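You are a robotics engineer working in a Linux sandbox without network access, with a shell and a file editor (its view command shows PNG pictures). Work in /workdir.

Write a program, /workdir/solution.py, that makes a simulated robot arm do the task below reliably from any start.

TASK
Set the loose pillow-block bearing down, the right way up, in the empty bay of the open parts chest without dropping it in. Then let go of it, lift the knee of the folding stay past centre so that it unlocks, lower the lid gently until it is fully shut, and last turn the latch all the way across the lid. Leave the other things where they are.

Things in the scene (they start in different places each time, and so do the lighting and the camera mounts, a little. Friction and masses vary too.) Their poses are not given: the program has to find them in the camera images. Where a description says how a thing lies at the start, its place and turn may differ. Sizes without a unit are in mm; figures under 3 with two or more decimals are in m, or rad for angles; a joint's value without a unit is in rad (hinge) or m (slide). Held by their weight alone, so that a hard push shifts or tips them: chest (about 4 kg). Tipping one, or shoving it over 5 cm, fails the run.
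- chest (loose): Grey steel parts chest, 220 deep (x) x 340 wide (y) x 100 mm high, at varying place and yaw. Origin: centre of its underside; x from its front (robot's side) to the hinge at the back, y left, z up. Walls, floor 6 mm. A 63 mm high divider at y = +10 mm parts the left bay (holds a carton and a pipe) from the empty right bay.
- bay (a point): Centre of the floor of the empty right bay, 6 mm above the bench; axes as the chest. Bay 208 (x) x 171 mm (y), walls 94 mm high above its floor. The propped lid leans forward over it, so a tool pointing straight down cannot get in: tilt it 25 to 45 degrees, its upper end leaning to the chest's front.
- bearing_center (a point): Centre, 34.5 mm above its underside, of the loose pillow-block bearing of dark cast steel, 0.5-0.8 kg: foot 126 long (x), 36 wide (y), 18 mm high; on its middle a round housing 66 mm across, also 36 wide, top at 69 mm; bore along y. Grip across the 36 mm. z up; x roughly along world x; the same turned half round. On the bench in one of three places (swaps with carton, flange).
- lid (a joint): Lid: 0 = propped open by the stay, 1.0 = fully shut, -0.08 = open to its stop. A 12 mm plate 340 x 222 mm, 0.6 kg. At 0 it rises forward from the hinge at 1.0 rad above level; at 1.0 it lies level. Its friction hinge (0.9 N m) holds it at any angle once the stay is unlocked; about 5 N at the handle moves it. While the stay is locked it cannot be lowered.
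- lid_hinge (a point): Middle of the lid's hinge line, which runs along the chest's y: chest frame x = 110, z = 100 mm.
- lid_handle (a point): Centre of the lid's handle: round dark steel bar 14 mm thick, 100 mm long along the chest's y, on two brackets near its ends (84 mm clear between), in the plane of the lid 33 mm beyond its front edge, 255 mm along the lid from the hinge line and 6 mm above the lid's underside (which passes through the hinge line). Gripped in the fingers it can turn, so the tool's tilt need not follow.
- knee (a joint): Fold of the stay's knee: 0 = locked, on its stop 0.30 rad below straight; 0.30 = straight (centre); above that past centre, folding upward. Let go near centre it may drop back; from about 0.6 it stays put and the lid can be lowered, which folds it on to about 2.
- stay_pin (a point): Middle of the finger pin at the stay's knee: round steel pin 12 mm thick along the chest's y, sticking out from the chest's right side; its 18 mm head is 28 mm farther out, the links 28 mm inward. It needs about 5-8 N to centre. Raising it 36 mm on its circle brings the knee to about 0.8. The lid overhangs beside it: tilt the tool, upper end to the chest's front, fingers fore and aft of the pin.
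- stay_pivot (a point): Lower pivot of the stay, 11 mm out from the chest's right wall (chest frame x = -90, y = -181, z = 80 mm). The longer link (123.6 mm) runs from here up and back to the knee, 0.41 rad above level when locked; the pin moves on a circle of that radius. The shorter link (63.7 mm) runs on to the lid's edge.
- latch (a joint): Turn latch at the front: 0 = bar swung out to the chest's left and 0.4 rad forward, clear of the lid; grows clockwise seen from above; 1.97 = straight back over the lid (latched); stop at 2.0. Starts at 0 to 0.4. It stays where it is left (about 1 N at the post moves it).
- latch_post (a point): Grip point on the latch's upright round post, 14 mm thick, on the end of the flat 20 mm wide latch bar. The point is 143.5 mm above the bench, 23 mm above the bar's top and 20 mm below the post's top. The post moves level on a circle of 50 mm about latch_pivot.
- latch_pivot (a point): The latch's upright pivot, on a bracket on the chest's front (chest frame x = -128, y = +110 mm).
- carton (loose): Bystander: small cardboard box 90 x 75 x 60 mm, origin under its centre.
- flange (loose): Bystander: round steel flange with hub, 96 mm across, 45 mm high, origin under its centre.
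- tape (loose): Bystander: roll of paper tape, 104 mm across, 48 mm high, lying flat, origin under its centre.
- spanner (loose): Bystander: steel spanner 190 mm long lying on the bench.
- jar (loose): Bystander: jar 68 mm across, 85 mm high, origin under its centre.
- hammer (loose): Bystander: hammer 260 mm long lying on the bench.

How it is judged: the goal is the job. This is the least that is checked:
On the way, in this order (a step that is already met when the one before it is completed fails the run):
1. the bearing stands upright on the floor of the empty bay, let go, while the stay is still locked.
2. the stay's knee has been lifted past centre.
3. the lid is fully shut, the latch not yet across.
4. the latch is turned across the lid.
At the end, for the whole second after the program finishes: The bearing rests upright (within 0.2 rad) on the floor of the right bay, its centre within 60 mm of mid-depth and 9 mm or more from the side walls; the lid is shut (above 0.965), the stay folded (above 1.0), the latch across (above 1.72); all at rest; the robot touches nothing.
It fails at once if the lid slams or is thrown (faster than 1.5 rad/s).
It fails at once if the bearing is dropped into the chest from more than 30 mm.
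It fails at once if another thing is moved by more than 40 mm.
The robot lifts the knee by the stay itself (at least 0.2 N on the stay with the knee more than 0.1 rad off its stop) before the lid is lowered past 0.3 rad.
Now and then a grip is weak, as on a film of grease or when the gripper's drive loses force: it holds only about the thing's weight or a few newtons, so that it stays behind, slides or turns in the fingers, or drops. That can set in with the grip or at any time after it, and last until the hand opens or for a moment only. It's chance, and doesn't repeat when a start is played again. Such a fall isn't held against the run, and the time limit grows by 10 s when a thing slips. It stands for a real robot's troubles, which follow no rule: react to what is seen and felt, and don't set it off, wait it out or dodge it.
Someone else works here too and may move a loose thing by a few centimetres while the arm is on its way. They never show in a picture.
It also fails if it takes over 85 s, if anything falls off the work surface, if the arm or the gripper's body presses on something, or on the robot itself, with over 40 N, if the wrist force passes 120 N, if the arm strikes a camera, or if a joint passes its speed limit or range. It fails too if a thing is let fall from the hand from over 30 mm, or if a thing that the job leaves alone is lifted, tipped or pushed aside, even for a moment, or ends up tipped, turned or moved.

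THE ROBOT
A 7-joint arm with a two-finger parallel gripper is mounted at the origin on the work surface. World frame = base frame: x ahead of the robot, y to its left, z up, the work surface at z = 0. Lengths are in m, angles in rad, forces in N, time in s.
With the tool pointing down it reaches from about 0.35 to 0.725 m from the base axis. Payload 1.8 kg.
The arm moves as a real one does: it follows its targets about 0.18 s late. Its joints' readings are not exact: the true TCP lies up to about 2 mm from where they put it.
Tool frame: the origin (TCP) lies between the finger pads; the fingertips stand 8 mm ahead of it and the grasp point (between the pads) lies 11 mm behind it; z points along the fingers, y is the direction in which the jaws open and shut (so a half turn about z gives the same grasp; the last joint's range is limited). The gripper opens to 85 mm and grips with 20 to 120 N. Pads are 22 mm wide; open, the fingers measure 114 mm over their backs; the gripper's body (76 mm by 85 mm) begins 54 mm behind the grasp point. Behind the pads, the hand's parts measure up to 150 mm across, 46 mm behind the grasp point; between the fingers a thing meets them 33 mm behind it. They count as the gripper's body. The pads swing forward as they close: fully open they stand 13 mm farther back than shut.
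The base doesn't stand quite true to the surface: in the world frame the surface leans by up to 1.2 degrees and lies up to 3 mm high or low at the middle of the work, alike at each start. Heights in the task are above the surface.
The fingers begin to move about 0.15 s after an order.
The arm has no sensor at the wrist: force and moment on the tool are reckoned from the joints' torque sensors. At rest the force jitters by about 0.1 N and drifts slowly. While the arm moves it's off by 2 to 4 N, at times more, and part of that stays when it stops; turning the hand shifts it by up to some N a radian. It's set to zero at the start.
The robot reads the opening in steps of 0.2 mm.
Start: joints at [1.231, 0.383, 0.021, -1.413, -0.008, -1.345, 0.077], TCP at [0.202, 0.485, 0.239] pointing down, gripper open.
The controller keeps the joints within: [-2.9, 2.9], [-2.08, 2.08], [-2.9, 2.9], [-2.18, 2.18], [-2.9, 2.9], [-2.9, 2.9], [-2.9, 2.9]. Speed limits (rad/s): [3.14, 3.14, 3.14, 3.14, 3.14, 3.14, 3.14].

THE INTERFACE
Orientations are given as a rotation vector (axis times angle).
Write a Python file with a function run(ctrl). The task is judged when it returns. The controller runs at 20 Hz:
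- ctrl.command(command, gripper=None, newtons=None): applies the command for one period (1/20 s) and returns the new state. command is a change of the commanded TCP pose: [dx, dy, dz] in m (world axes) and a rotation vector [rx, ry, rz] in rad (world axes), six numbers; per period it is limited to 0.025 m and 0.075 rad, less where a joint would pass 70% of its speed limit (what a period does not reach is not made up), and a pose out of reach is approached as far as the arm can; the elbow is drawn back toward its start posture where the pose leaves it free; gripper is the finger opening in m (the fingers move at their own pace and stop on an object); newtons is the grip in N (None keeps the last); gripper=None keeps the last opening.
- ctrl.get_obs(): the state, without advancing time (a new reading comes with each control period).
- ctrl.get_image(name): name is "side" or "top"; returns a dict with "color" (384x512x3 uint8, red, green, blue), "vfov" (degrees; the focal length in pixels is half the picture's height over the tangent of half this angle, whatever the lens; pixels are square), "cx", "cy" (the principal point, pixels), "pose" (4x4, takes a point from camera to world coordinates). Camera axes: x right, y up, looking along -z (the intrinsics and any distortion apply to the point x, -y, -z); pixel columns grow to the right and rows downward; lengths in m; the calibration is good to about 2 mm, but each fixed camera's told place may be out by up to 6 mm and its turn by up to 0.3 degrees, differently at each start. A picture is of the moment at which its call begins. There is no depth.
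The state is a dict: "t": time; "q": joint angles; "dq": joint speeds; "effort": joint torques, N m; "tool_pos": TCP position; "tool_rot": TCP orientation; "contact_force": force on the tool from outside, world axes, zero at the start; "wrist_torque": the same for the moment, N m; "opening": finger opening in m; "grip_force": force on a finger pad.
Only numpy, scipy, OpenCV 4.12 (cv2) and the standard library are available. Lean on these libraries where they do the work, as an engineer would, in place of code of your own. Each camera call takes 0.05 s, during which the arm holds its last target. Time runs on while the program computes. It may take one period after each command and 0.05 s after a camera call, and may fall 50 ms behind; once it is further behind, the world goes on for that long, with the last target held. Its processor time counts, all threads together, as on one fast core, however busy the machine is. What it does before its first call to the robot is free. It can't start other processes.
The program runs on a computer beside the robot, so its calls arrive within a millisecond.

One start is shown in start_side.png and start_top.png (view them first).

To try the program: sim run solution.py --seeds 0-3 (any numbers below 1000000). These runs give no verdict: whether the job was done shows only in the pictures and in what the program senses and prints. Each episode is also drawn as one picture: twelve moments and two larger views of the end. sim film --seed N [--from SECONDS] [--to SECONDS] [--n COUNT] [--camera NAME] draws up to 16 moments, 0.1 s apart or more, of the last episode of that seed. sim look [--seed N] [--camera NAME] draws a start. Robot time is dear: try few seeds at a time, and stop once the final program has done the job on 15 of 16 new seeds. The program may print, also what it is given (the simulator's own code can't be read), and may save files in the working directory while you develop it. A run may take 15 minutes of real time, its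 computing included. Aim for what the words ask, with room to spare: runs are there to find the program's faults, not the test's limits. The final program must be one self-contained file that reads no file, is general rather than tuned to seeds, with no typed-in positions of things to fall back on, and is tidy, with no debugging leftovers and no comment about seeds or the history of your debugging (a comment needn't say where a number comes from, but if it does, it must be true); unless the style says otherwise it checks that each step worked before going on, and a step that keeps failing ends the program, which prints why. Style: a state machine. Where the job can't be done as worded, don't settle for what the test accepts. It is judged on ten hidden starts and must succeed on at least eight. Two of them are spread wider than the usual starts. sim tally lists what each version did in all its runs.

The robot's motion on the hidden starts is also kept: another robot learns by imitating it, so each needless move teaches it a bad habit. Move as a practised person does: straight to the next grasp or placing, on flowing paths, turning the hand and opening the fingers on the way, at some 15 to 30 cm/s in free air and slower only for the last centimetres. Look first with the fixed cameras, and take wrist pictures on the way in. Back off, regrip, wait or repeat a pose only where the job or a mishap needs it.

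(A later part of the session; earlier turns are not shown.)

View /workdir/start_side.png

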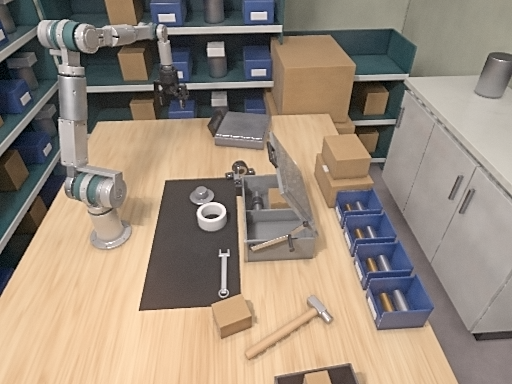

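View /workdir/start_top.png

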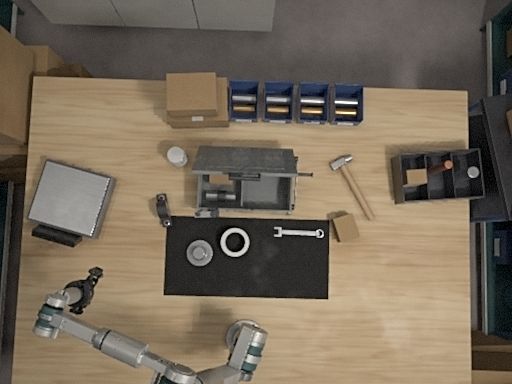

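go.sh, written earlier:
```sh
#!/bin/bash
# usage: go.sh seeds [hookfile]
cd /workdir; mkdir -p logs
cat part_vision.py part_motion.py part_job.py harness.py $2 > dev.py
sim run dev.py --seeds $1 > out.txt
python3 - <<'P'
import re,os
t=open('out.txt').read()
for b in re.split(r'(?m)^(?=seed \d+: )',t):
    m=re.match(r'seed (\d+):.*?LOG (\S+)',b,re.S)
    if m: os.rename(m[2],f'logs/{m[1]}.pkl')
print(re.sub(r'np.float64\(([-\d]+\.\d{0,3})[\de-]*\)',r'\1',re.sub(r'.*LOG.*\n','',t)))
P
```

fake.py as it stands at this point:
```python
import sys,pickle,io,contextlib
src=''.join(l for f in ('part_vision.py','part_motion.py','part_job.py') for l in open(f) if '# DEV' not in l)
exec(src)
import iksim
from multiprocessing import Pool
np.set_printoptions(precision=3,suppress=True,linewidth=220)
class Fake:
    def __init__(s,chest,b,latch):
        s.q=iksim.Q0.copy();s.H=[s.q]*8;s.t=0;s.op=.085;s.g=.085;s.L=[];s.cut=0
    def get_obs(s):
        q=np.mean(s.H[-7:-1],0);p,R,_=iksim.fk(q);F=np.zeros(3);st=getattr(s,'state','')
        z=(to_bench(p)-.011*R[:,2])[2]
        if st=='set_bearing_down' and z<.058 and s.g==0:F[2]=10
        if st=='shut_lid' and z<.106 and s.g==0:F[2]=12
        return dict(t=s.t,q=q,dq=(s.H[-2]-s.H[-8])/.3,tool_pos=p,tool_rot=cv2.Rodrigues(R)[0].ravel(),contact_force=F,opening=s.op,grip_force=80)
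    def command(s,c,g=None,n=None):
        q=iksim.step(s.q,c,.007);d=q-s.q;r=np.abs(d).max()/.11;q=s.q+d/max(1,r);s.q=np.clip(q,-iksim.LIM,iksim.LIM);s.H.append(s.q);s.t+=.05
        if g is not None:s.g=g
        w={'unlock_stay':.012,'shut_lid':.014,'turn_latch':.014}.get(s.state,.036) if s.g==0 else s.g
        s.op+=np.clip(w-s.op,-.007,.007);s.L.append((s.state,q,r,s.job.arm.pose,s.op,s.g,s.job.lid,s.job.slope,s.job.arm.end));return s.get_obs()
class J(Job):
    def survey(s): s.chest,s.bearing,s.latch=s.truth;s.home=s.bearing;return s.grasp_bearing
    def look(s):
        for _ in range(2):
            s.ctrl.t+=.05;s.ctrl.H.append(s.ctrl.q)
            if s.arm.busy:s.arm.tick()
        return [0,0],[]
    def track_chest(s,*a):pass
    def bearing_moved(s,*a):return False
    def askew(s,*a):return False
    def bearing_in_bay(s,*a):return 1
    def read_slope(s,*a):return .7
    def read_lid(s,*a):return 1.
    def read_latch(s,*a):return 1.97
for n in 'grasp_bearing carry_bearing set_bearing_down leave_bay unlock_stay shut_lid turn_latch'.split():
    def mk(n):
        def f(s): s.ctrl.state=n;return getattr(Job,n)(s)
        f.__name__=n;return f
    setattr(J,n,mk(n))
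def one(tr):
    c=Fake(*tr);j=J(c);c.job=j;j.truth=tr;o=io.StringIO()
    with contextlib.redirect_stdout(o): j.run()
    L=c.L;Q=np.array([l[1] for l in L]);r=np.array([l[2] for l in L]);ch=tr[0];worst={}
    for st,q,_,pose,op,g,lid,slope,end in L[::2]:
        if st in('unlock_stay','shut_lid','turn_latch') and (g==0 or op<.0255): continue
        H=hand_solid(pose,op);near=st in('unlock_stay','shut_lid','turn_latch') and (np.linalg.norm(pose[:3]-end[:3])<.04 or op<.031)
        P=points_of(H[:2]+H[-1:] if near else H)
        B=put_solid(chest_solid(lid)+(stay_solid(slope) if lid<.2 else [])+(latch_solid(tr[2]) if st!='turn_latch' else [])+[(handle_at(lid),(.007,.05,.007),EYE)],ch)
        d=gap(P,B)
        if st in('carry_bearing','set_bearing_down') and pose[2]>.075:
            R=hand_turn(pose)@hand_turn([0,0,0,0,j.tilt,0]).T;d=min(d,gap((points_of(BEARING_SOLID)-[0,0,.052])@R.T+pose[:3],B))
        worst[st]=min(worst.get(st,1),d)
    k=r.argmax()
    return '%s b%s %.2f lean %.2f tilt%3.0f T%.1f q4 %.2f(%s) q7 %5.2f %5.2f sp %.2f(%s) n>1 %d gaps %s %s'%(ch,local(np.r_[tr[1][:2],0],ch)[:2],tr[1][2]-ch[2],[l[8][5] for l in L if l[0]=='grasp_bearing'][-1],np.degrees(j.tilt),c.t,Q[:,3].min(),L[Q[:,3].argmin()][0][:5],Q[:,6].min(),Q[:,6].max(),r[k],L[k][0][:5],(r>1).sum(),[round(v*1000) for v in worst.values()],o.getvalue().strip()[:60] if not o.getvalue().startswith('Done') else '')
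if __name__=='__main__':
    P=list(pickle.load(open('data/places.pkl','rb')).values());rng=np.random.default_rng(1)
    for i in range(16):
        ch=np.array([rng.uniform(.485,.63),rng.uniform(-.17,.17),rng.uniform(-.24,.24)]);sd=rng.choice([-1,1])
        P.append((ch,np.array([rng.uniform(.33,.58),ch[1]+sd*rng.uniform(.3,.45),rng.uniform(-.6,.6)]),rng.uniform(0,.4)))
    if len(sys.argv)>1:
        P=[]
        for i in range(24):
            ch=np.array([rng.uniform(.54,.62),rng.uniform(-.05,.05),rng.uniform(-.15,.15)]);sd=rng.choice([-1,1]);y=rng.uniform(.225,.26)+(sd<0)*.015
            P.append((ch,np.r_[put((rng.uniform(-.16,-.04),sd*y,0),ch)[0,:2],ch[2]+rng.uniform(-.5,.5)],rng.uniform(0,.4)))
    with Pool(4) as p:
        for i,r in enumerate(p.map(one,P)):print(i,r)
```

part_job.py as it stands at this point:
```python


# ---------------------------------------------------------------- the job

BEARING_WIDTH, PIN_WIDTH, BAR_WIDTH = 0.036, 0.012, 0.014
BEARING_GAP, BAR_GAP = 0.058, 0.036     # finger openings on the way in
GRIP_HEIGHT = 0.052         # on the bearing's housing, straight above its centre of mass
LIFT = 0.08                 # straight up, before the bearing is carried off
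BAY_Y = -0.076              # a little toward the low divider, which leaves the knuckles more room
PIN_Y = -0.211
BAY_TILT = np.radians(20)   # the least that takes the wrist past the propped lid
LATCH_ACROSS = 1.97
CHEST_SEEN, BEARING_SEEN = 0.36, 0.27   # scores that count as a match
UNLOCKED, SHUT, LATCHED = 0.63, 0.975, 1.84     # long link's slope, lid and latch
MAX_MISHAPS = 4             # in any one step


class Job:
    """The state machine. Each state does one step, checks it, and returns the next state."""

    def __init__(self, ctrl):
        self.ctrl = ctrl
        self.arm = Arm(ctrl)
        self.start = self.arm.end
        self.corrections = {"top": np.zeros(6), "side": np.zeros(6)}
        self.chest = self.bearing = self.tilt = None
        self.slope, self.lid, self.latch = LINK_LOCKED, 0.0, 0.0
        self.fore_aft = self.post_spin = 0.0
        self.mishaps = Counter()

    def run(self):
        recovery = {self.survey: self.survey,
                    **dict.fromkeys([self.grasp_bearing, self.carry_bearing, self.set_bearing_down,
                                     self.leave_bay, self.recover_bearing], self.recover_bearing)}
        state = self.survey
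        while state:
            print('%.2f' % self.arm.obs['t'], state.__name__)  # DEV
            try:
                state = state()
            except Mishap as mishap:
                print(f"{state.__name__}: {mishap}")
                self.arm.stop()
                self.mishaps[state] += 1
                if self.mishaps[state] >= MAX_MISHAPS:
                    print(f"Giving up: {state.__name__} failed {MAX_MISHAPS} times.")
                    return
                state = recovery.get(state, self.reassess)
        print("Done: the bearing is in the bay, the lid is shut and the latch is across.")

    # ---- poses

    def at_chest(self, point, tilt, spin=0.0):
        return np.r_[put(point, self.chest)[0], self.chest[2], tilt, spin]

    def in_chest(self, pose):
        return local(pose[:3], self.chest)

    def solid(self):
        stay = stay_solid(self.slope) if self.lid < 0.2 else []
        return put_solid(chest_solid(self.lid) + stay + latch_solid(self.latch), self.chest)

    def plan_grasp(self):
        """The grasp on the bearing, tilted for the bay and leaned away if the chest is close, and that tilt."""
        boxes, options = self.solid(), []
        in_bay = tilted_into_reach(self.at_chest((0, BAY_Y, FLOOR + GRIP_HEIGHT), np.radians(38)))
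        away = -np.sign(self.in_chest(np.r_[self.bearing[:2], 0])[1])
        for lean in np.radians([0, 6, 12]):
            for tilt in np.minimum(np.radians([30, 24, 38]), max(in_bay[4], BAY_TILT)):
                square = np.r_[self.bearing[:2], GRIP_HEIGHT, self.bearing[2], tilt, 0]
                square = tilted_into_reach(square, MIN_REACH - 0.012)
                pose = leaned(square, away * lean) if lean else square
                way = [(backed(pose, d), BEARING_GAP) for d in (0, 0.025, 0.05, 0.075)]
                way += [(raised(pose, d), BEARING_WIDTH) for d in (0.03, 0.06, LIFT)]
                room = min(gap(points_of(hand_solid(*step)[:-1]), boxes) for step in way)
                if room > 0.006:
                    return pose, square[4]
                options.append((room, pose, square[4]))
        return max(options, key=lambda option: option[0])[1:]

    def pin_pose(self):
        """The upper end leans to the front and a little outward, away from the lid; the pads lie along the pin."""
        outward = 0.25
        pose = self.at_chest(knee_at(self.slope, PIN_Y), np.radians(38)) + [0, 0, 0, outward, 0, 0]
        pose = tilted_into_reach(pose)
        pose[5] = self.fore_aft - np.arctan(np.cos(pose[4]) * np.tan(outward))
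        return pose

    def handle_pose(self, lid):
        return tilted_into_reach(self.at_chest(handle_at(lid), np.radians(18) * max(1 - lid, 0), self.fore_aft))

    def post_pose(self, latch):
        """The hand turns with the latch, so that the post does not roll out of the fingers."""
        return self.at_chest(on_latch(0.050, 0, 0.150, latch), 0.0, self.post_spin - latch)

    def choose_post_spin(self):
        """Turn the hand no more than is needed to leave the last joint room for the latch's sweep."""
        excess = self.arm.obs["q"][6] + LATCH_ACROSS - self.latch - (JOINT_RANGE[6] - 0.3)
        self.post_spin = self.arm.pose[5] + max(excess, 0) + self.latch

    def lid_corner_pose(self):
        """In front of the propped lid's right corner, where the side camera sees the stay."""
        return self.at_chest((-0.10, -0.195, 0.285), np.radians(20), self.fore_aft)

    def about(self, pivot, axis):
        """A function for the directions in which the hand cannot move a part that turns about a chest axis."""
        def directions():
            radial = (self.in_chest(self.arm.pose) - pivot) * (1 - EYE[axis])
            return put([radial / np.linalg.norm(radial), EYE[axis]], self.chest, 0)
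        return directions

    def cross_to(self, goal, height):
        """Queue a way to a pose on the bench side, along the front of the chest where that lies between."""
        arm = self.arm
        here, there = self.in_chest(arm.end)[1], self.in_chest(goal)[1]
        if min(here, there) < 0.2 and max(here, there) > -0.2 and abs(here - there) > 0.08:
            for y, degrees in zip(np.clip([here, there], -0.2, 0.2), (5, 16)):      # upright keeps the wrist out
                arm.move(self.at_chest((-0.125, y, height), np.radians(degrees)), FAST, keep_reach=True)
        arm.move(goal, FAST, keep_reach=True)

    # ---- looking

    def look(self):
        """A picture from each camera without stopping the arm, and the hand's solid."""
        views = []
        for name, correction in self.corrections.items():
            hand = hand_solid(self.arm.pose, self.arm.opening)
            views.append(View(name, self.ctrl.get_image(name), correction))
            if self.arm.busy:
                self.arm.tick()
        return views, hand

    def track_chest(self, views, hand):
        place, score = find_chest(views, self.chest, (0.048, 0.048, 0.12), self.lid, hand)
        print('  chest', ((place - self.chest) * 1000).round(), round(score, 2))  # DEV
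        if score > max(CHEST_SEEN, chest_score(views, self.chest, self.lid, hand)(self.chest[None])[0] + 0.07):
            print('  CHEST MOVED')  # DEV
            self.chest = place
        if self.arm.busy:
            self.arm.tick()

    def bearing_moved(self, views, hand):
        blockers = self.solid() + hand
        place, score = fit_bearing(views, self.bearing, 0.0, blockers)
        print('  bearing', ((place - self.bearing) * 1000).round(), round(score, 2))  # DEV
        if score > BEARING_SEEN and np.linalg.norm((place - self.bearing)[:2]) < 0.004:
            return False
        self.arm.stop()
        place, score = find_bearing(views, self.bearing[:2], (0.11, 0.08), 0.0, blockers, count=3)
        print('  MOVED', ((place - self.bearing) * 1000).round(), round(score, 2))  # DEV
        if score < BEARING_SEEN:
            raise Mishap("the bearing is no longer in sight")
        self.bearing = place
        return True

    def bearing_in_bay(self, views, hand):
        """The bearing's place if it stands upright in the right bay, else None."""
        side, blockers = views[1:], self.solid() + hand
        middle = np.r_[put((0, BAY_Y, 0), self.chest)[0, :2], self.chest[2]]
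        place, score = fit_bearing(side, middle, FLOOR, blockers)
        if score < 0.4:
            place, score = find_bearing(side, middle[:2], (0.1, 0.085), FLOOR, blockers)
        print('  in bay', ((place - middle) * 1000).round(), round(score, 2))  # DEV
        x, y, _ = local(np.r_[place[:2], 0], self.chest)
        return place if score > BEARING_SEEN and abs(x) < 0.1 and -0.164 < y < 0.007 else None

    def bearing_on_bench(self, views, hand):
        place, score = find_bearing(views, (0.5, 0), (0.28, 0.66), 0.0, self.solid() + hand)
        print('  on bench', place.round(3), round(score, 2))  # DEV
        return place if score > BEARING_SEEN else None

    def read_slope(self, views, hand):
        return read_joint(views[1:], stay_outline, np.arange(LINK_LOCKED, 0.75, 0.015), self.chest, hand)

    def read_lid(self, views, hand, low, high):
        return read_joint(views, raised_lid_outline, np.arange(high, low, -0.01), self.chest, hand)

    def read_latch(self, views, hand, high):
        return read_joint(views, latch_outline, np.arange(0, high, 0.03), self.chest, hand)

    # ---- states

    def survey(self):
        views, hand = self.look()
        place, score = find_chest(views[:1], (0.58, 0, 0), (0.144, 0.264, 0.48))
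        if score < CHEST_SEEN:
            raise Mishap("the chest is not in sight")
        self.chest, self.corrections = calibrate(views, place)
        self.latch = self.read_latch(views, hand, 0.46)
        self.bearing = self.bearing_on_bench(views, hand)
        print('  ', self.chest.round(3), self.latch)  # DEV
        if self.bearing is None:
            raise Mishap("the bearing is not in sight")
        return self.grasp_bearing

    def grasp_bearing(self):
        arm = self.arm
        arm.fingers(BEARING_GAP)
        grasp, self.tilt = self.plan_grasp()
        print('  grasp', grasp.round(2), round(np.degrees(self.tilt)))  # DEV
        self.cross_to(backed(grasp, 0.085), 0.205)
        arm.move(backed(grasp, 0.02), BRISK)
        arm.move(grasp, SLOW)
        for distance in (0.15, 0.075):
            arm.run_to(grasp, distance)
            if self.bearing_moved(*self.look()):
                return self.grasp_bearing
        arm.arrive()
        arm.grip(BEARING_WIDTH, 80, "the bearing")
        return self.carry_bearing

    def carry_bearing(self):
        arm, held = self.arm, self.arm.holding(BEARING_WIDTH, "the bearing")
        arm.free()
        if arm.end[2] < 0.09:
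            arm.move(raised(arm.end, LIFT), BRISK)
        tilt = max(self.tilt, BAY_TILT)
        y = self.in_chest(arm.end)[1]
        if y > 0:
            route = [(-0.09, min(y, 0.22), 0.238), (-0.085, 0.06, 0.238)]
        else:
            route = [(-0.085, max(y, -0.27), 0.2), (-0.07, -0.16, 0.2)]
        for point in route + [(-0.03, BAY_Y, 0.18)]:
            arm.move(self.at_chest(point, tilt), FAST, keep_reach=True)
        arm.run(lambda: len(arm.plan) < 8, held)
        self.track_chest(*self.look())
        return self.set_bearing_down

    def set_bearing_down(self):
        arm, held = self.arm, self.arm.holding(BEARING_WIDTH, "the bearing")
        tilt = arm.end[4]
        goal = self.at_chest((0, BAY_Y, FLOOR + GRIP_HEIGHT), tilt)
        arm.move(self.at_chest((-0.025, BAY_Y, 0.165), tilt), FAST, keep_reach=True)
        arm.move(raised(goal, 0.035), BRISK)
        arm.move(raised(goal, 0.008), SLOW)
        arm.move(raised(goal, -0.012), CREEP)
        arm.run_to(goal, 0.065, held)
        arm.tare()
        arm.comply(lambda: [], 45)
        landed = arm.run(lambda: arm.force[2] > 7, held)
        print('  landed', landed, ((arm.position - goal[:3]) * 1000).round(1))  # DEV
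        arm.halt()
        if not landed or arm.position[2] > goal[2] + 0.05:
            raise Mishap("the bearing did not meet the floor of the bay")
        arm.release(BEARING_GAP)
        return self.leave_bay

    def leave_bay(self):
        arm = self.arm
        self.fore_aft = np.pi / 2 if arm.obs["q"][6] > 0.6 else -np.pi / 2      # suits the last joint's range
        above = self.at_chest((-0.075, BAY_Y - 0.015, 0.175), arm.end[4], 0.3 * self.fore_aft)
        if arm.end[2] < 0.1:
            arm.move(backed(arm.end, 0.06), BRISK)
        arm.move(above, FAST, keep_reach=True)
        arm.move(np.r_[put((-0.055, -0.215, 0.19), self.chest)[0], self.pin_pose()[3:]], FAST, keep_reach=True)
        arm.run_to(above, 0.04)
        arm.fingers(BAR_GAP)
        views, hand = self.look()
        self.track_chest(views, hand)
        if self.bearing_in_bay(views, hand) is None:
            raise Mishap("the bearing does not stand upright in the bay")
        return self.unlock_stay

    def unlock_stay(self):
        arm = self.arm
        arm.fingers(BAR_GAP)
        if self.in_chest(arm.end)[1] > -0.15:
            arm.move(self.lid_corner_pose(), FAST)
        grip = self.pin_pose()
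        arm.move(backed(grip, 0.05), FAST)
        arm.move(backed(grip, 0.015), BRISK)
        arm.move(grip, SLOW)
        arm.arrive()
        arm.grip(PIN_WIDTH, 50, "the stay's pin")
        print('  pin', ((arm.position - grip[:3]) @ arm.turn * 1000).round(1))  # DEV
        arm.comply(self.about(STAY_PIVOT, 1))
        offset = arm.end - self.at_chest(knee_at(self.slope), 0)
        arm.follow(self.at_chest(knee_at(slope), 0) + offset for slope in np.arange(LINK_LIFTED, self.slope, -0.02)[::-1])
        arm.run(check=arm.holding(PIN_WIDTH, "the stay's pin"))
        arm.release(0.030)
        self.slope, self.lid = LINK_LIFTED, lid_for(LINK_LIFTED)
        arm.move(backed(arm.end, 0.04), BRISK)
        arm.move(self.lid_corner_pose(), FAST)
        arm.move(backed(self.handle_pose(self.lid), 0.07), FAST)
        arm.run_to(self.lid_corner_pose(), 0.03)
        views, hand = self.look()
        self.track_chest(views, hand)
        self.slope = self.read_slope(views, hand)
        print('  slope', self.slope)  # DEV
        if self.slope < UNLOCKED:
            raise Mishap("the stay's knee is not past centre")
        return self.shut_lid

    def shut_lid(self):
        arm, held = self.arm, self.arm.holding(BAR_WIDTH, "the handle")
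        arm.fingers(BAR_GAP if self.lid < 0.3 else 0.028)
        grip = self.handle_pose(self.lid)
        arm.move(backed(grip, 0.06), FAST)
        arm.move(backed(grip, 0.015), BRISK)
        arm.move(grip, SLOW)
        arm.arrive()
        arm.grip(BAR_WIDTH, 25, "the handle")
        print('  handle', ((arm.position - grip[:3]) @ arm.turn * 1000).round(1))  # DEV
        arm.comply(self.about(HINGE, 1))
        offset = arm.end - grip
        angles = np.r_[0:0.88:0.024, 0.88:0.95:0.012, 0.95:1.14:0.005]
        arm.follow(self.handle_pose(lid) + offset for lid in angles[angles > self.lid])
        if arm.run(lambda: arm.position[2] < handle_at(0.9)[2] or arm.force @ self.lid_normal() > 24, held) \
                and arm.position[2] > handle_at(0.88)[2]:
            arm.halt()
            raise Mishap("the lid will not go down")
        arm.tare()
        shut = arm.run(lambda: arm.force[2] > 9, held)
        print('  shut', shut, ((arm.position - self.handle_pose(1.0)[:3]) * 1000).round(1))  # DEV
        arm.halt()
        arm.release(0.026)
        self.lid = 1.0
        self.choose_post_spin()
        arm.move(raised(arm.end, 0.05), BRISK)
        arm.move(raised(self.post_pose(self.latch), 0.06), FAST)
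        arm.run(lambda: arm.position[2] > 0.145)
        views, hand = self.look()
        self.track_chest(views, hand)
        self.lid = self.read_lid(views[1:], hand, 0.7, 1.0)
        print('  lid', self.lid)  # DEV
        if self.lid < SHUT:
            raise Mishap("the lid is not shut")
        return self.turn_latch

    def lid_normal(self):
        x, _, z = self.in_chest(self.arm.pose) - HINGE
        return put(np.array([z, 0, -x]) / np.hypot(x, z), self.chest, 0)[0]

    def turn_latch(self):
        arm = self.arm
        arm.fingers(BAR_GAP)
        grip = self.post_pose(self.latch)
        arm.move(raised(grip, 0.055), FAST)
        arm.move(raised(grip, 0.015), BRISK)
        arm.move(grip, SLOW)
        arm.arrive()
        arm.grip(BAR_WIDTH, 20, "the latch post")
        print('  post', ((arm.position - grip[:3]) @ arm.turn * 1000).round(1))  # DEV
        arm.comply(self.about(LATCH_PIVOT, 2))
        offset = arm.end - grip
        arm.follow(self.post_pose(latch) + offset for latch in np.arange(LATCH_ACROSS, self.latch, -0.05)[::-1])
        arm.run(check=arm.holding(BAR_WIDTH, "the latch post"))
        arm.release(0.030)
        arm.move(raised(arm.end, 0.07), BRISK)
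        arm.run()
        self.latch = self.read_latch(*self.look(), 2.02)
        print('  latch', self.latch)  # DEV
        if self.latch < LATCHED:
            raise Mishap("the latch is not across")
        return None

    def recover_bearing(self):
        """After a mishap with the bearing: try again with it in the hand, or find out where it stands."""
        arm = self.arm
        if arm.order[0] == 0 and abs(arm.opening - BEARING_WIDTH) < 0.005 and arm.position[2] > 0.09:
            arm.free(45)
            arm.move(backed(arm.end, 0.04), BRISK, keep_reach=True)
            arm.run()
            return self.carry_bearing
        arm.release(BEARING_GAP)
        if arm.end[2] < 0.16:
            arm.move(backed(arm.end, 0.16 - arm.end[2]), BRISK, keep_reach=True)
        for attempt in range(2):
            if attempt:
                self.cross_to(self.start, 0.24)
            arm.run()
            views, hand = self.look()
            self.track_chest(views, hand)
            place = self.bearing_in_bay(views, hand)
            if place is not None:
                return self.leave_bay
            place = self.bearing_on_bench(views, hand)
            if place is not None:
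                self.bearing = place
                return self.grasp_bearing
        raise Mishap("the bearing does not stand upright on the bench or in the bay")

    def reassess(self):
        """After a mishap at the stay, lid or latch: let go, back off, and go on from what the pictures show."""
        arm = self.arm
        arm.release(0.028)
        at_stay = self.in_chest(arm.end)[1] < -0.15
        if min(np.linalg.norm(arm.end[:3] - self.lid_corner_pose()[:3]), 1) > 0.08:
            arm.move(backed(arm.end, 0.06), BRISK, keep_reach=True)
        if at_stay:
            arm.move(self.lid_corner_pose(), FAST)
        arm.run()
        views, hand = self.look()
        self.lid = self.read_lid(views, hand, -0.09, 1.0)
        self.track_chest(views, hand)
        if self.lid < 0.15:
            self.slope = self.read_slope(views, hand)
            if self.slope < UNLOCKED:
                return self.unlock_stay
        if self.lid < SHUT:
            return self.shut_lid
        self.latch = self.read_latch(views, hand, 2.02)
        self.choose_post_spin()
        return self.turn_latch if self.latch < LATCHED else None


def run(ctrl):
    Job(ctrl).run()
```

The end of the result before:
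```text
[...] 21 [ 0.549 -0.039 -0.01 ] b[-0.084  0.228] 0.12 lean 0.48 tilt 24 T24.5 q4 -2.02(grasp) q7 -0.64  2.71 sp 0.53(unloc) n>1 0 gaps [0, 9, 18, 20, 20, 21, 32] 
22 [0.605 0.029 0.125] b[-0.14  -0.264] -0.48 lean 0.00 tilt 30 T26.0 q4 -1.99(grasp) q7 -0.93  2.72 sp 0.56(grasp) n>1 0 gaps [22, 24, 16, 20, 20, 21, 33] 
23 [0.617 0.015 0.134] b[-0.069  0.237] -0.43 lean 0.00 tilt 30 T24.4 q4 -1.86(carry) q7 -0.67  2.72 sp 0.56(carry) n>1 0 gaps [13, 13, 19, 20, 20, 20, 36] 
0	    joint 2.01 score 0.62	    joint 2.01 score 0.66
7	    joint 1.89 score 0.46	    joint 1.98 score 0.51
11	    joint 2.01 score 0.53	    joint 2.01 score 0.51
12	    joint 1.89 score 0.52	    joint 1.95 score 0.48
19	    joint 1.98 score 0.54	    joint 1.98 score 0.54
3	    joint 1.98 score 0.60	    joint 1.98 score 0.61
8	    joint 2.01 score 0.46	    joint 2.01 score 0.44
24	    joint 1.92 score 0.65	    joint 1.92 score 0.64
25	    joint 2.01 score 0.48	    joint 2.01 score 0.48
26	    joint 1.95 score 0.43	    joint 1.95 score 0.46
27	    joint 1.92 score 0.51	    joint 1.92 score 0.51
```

```bash
cd /workdir; python3 - <<'E'
s=open('part_job.py').read()
s=s.replace("        self.latch = self.read_latch(*self.look(), 2.02)\n","        views, hand = self.look()\n        self.latch = self.read_latch(views[1:], hand, 2.02)\n").replace("self.read_latch(views, hand, 2.02)","self.read_latch(views[1:], hand, 2.02)").replace("0.63, 0.975, 1.84","0.63, 0.975, 1.82")
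open('part_job.py','w').write(s)
E
cat > brief.sh <<'E'
grep -v -E '^\s+(joint|printed|on bench)|drawn' | sed -E 's/\(forces smoothed[^)]*\)//; s/([0-9]\.[0-9]{3})[0-9]+/\1/g; s/ +/ /g' | awk '/^seed/{printf "\n%s\n",$0;next} /peaks/{print;next} /^ [0-9]+\.[0-9]+ [a-z_]+$/{printf "\n%s:",$0;next} {printf "%s;",$0}'; echo
E
./go.sh 27-34 | bash brief.sh
```

```text

seed 27: ran (29.06 s, 0.71 s of it while the program computed)
 peaks : {'wrist_N': 23.23, 'joint_speed': 0.71}; upsets: ['bearing was moved 32 mm at 1.7 s']

 0.00 survey: [ 0.557 -0.035 -0.055] 0.06;
 0.00 grasp_bearing: grasp [0.49 0.22 0.05 0.01 0.42 0. ] 24; bearing [-4. 2. 30.] 0.07; MOVED [-32. -6. 2.] 0.44;
 2.42 grasp_bearing: grasp [ 0.45 0.21 0.05 -0.18 0.52 0.21] 29; bearing [ -1. 0. -10.] 0.52; bearing [ 0. 0. -10.] 0.44;
 4.44 carry_bearing: chest [1. 1. 5.] 0.57;
 6.64 set_bearing_down: landed True [ 5.8 -0.7 -0.8];
 9.14 leave_bay: chest [ 1. -1. 0.] 0.58; in bay [ 5. -1. 10.] 0.6;
 10.39 unlock_stay: pin [ 0.8 -1.6 1.7]; chest [3. 1. 0.] 0.58; slope 0.725;
 15.49 shut_lid: handle [ 2. -2.8 -0.2]; shut True [-0.4 -2.3 -8.6]; chest [2. 1. 5.] 0.59; lid 0.99;
 22.04 turn_latch: post [ 1.5 1.1 -0.3]; latch 2.01; Done: the bearing is in the bay, the lid is shut and the latch is across.;
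seed 28: ran (35.86 s, 1.56 s of it while the program computed)
 peaks : {'wrist_N': 7.96, 'joint_speed': 0.8}

 0.00 survey: [ 0.541 0.129 -0.138] 0.06;
 0.00 grasp_bearing: grasp [ 0.57 -0.34 0.05 0.51 0.52 0. ] 30; bearing [0. 0. 0.] 0.6; bearing [0. 0. 0.] 0.59;
 6.74 carry_bearing: chest [ 2. -1. -5.] 0.52;
 9.29 set_bearing_down: landed True [ 4.6 -5. -1.5];
 11.64 leave_bay: chest [-1. 1. 0.] 0.53; in bay [ 11. 3. -134.] 0.21; leave_bay: the bearing does not stand upright in the bay;
 12.89 recover_bearing: chest [-1. 1. 0.] 0.52; in bay [ 31. 29. -535.] 0.13; chest [-1. 1. 0.] 0.54; in bay [ -25. 48. 1398.] 0.19;
 17.12 grasp_bearing: grasp [ 0.54 0.05 0.05 -0.08 0.52 0. ] 30; bearing [0. 0. 0.] 0.39; bearing [ 0. 3. -40.] 0.21; MOVED [ 0. 10. 153.] 0.24; grasp_bearing: the bearing is no longer in sight;
 21.02 recover_bearing: chest [ 0. -0. 10.] 0.53; in bay [ 11. 3. -124.] 0.22;
 22.02 grasp_bearing: grasp [ 0.54 0.06 0.05 -0.09 0.52 0. ] 30; bearing [-0. -1. 10.] 0.25; MOVED [-0. -1. 0.] 0.29;
 22.43 grasp_bearing: grasp [ 0.54 0.05 0.05 -0.09 0.52 0. ] 30; bearing [ 0. -1. 20.] 0.25; MOVED [ 0. -1. 10.] 0.29;
 22.68 grasp_bearing: grasp [ 0.54 0.05 0.05 -0.08 0.52 0. ] 30; bearing [0. 0. 0.] 0.29; bearing [ 0. 2. -20.] 0.23; MOVED [ 41. 110. 1572.] 0.09; grasp_bearing: the bearing is no longer in sight;
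 23.62 recover_bearing: chest [ -1. -0. -10.] 0.53; in bay [ -37. 50. 1638.] 0.13;
 24.62 grasp_bearing: grasp [ 0.54 0.06 0.05 -0.09 0.52 0. ] 30; bearing [ 0. -1. 10.] 0.29; bearing [ 0. 1. -30.] 0.17; MOVED [ -42. 53. 1502.] 0.25; grasp_bearing: the bearing is no longer in sight;
 25.87 recover_bearing: chest [ 1. -1. 5.] 0.54; in bay [ 11. 3. -124.] 0.21; chest [-2. 1. -5.] 0.54; in bay [ 65. -59. -1205.] 0.13;
 30.55 grasp_bearing: grasp [ 0.54 0.05 0.05 -0.08 0.52 0. ] 30; bearing [-0. 0. 0.] 0.4; bearing [ 0. 2. -30.] 0.23; MOVED [ -18. -68. -430.] 0.11; grasp_bearing: the bearing is no longer in sight; Giving up: grasp_bearing failed 4 times.;
seed 29: ran (30.23 s, 0.33 s of it while the program computed)
 peaks : {'wrist_N': 27.52, 'joint_speed': 0.57}

 0.00 survey: [ 0.525 -0.006 -0.07 ] 0.21;
 0.00 grasp_bearing: grasp [ 0.51 -0.41 0.05 0.23 0.5 0. ] 29; bearing [-0. -1. 0.] 0.57; bearing [-0. -1. 10.] 0.54;
 6.28 carry_bearing: chest [ 1. -0. 5.] 0.53;
 8.33 set_bearing_down: landed True [ 1.1 -2.4 -1.2];
 10.58 leave_bay: chest [0. 1. 5.] 0.54; in bay [ 0. -4. 0.] 0.55;
 11.73 unlock_stay: pin [ 1.6 -0.4 1.4]; chest [ 2. 1. -5.] 0.54; slope 0.665;
 16.98 shut_lid: handle [ 1.8 -3.3 0.1]; shut True [-1.2 -1.7 -9.6]; chest [2. 4. 5.] 0.62; lid 1.0;
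 23.58 turn_latch: post [ 0.7 1.1 -0.1]; latch 2.01; Done: the bearing is in the bay, the lid is shut and the latch is across.;
seed 30: ran (30.17 s, 0.53 s of it while the program computed)
 peaks : {'wrist_N': 28.16, 'joint_speed': 0.48}

 0.00 survey: [ 0.593 -0.033 -0.027] 0.24;
 0.00 grasp_bearing: grasp [ 0.4 -0.39 0.05 0.1 0.52 0. ] 30; bearing [ 0. -1. 10.] 0.7; bearing [-1. 0. 0.] 0.65;
 6.58 carry_bearing: chest [ 0. 1. 10.] 0.52;
 8.47 set_bearing_down: landed True [ 1.9 -2.5 0.1];
 10.78 leave_bay: chest [ 1. -2. 0.] 0.53; in bay [-1. -1. 20.] 0.59;
 12.07 unlock_stay: pin [0.9 0.3 1.4]; chest [ 3. -0. 20.] 0.52; slope 0.650;
 17.18 shut_lid: handle [ 2. -3.4 -0.2]; shut True [-0.7 -1.9 -9.2]; chest [ 1. -3. 10.] 0.56; lid 0.99;
 23.73 turn_latch: post [ 1.1 1.1 -0.1]; latch 2.01; Done: the bearing is in the bay, the lid is shut and the latch is across.;
seed 31: ran (30.33 s, 0.48 s of it while the program computed)
 peaks : {'wrist_N': 29.05, 'joint_speed': 0.54}; upsets: ['bearing was moved 18 mm at 4.1 s']

 0.00 survey: [ 0.56 -0.023 -0.004] 0.21;
 0.00 grasp_bearing: grasp [ 0.43 -0.4 0.05 -0.64 0.52 0. ] 30; bearing [ 3. 2. 30.] 0.0; MOVED [ 0. 17. 2.] 0.59;
 4.63 grasp_bearing: grasp [ 0.43 -0.38 0.05 -0.64 0.52 0. ] 30; bearing [0. 0. 0.] 0.6; bearing [ 0. 1. -10.] 0.59;
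 6.48 carry_bearing: chest [-1. 1. 0.] 0.54;
 8.38 set_bearing_down: landed True [ 1.8 -1.5 0.7];
 10.68 leave_bay: chest [-1. 1. 0.] 0.56; in bay [ 2. -3. -20.] 0.56;
 12.03 unlock_stay: pin [0.9 1.2 0.9]; chest [ 4. -0. 0.] 0.55; slope 0.665;
 17.13 shut_lid: handle [ 1.7 -1.7 -0.1]; shut True [-2.4 -1.7 -9.8]; chest [-1. 4. 5.] 0.6; lid 1.0;
 23.73 turn_latch: post [ 1.5 1.3 -0.2]; latch 2.01; Done: the bearing is in the bay, the lid is shut and the latch is across.;
seed 32: ran (28.59 s, 0.84 s of it while the program computed)
 peaks : {'wrist_N': 26.79, 'joint_speed': 0.47}

 0.00 survey: [ 0.544 0.005 -0.053] 0.3;
 0.00 grasp_bearing: grasp [0.59 0.32 0.05 0.01 0.52 0. ] 30; bearing [ 1. 1. -30.] 0.36; bearing [ 1. 1. -30.] 0.37;
 4.39 carry_bearing: chest [ 1. -2. -5.] 0.54;
 6.94 set_bearing_down: landed True [ 1.8 -1. 0.3];
 9.14 leave_bay: chest [ 1. -3. 0.] 0.55; in bay [ 5. -1. 90.] 0.41;
 10.39 unlock_stay: pin [1. 0.5 2.5]; chest [ 0. -2. 20.] 0.51; slope 0.710;
 15.54 shut_lid: handle [ 1.6 -2.3 -0.1]; shut True [-2.2 -1.8 -9.7]; chest [-1. -1. 0.] 0.63; lid 1.0;
 22.14 turn_latch: post [ 0.6 1.1 -0.1]; latch 1.98; Done: the bearing is in the bay, the lid is shut and the latch is across.;
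seed 33: ran (30.84 s, 0.74 s of it while the program computed)
 peaks : {'wrist_N': 29.77, 'joint_speed': 0.38}; upsets: ['bearing was moved 18 mm at 4.3 s']

 0.00 survey: [ 0.573 -0.072 -0.073] 0.24;
 0.00 grasp_bearing: grasp [ 0.48 -0.31 0.05 0.35 0.47 -0.48] 24; bearing [ 5. 5. -10.] 0.1; MOVED [19. 2. 2.] 0.54;
 4.77 grasp_bearing: grasp [ 0.5 -0.31 0.05 0.36 0.47 -0.48] 24; bearing [ 0. 0. 10.] 0.56; bearing [ 0. -1. 10.] 0.56;
 6.69 carry_bearing: chest [1. 1. 0.] 0.54;
 8.19 set_bearing_down: landed True [ 1.3 -1.6 3.1];
 10.34 leave_bay: chest [1. 1. 0.] 0.55; in bay [ 1. -10. 43.] 0.6;
 11.64 unlock_stay: pin [1.1 1.2 1.3]; chest [ 3. -0. 0.] 0.53; slope 0.650;
 16.74 shut_lid: handle [ 1.4 -1.6 -0. ]; shut True [ -3.4 -1.6 -10.4]; chest [ 0. 1. 10.] 0.51; lid 1.0;
 23.39 turn_latch: post [ 1.5 1.3 -0.2]; latch 0.18; turn_latch: the latch is not across;
 28.44 reassess: chest [ 0. 5. 15.] 0.5; Done: the bearing is in the bay, the lid is shut and the latch is across.;
seed 34: ran (27.92 s, 0.42 s of it while the program computed)
 peaks : {'wrist_N': 32.64, 'joint_speed': 0.45}

 0.00 survey: [ 0.545 -0.005 0.042] 0.21;
 0.00 grasp_bearing: grasp [0.41 0.44 0.05 0.8 0.52 0. ] 30; bearing [0. 0. 0.] 0.41; bearing [ -1. 0. -20.] 0.38;
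 3.33 carry_bearing: chest [0. 1. 5.] 0.51;
 6.12 set_bearing_down: landed True [ 2.7 0.6 -0. ];
 8.43 leave_bay: chest [ 1. -0. 5.] 0.52; in bay [ 4. 1. 20.] 0.52;
 9.68 unlock_stay: pin [ 1. -0.6 2.1]; chest [2. 1. 5.] 0.55; slope 0.665;
 14.78 shut_lid: handle [ 2.1 -3.1 -0.2]; shut True [-1.5 -2.6 -9.8]; chest [ 0. -0. 0.] 0.6; lid 1.0;
 21.43 turn_latch: post [ 1.3 1.4 -0.1]; latch 1.98; Done: the bearing is in the bay, the lid is shut and the latch is across.;8 run;;
```

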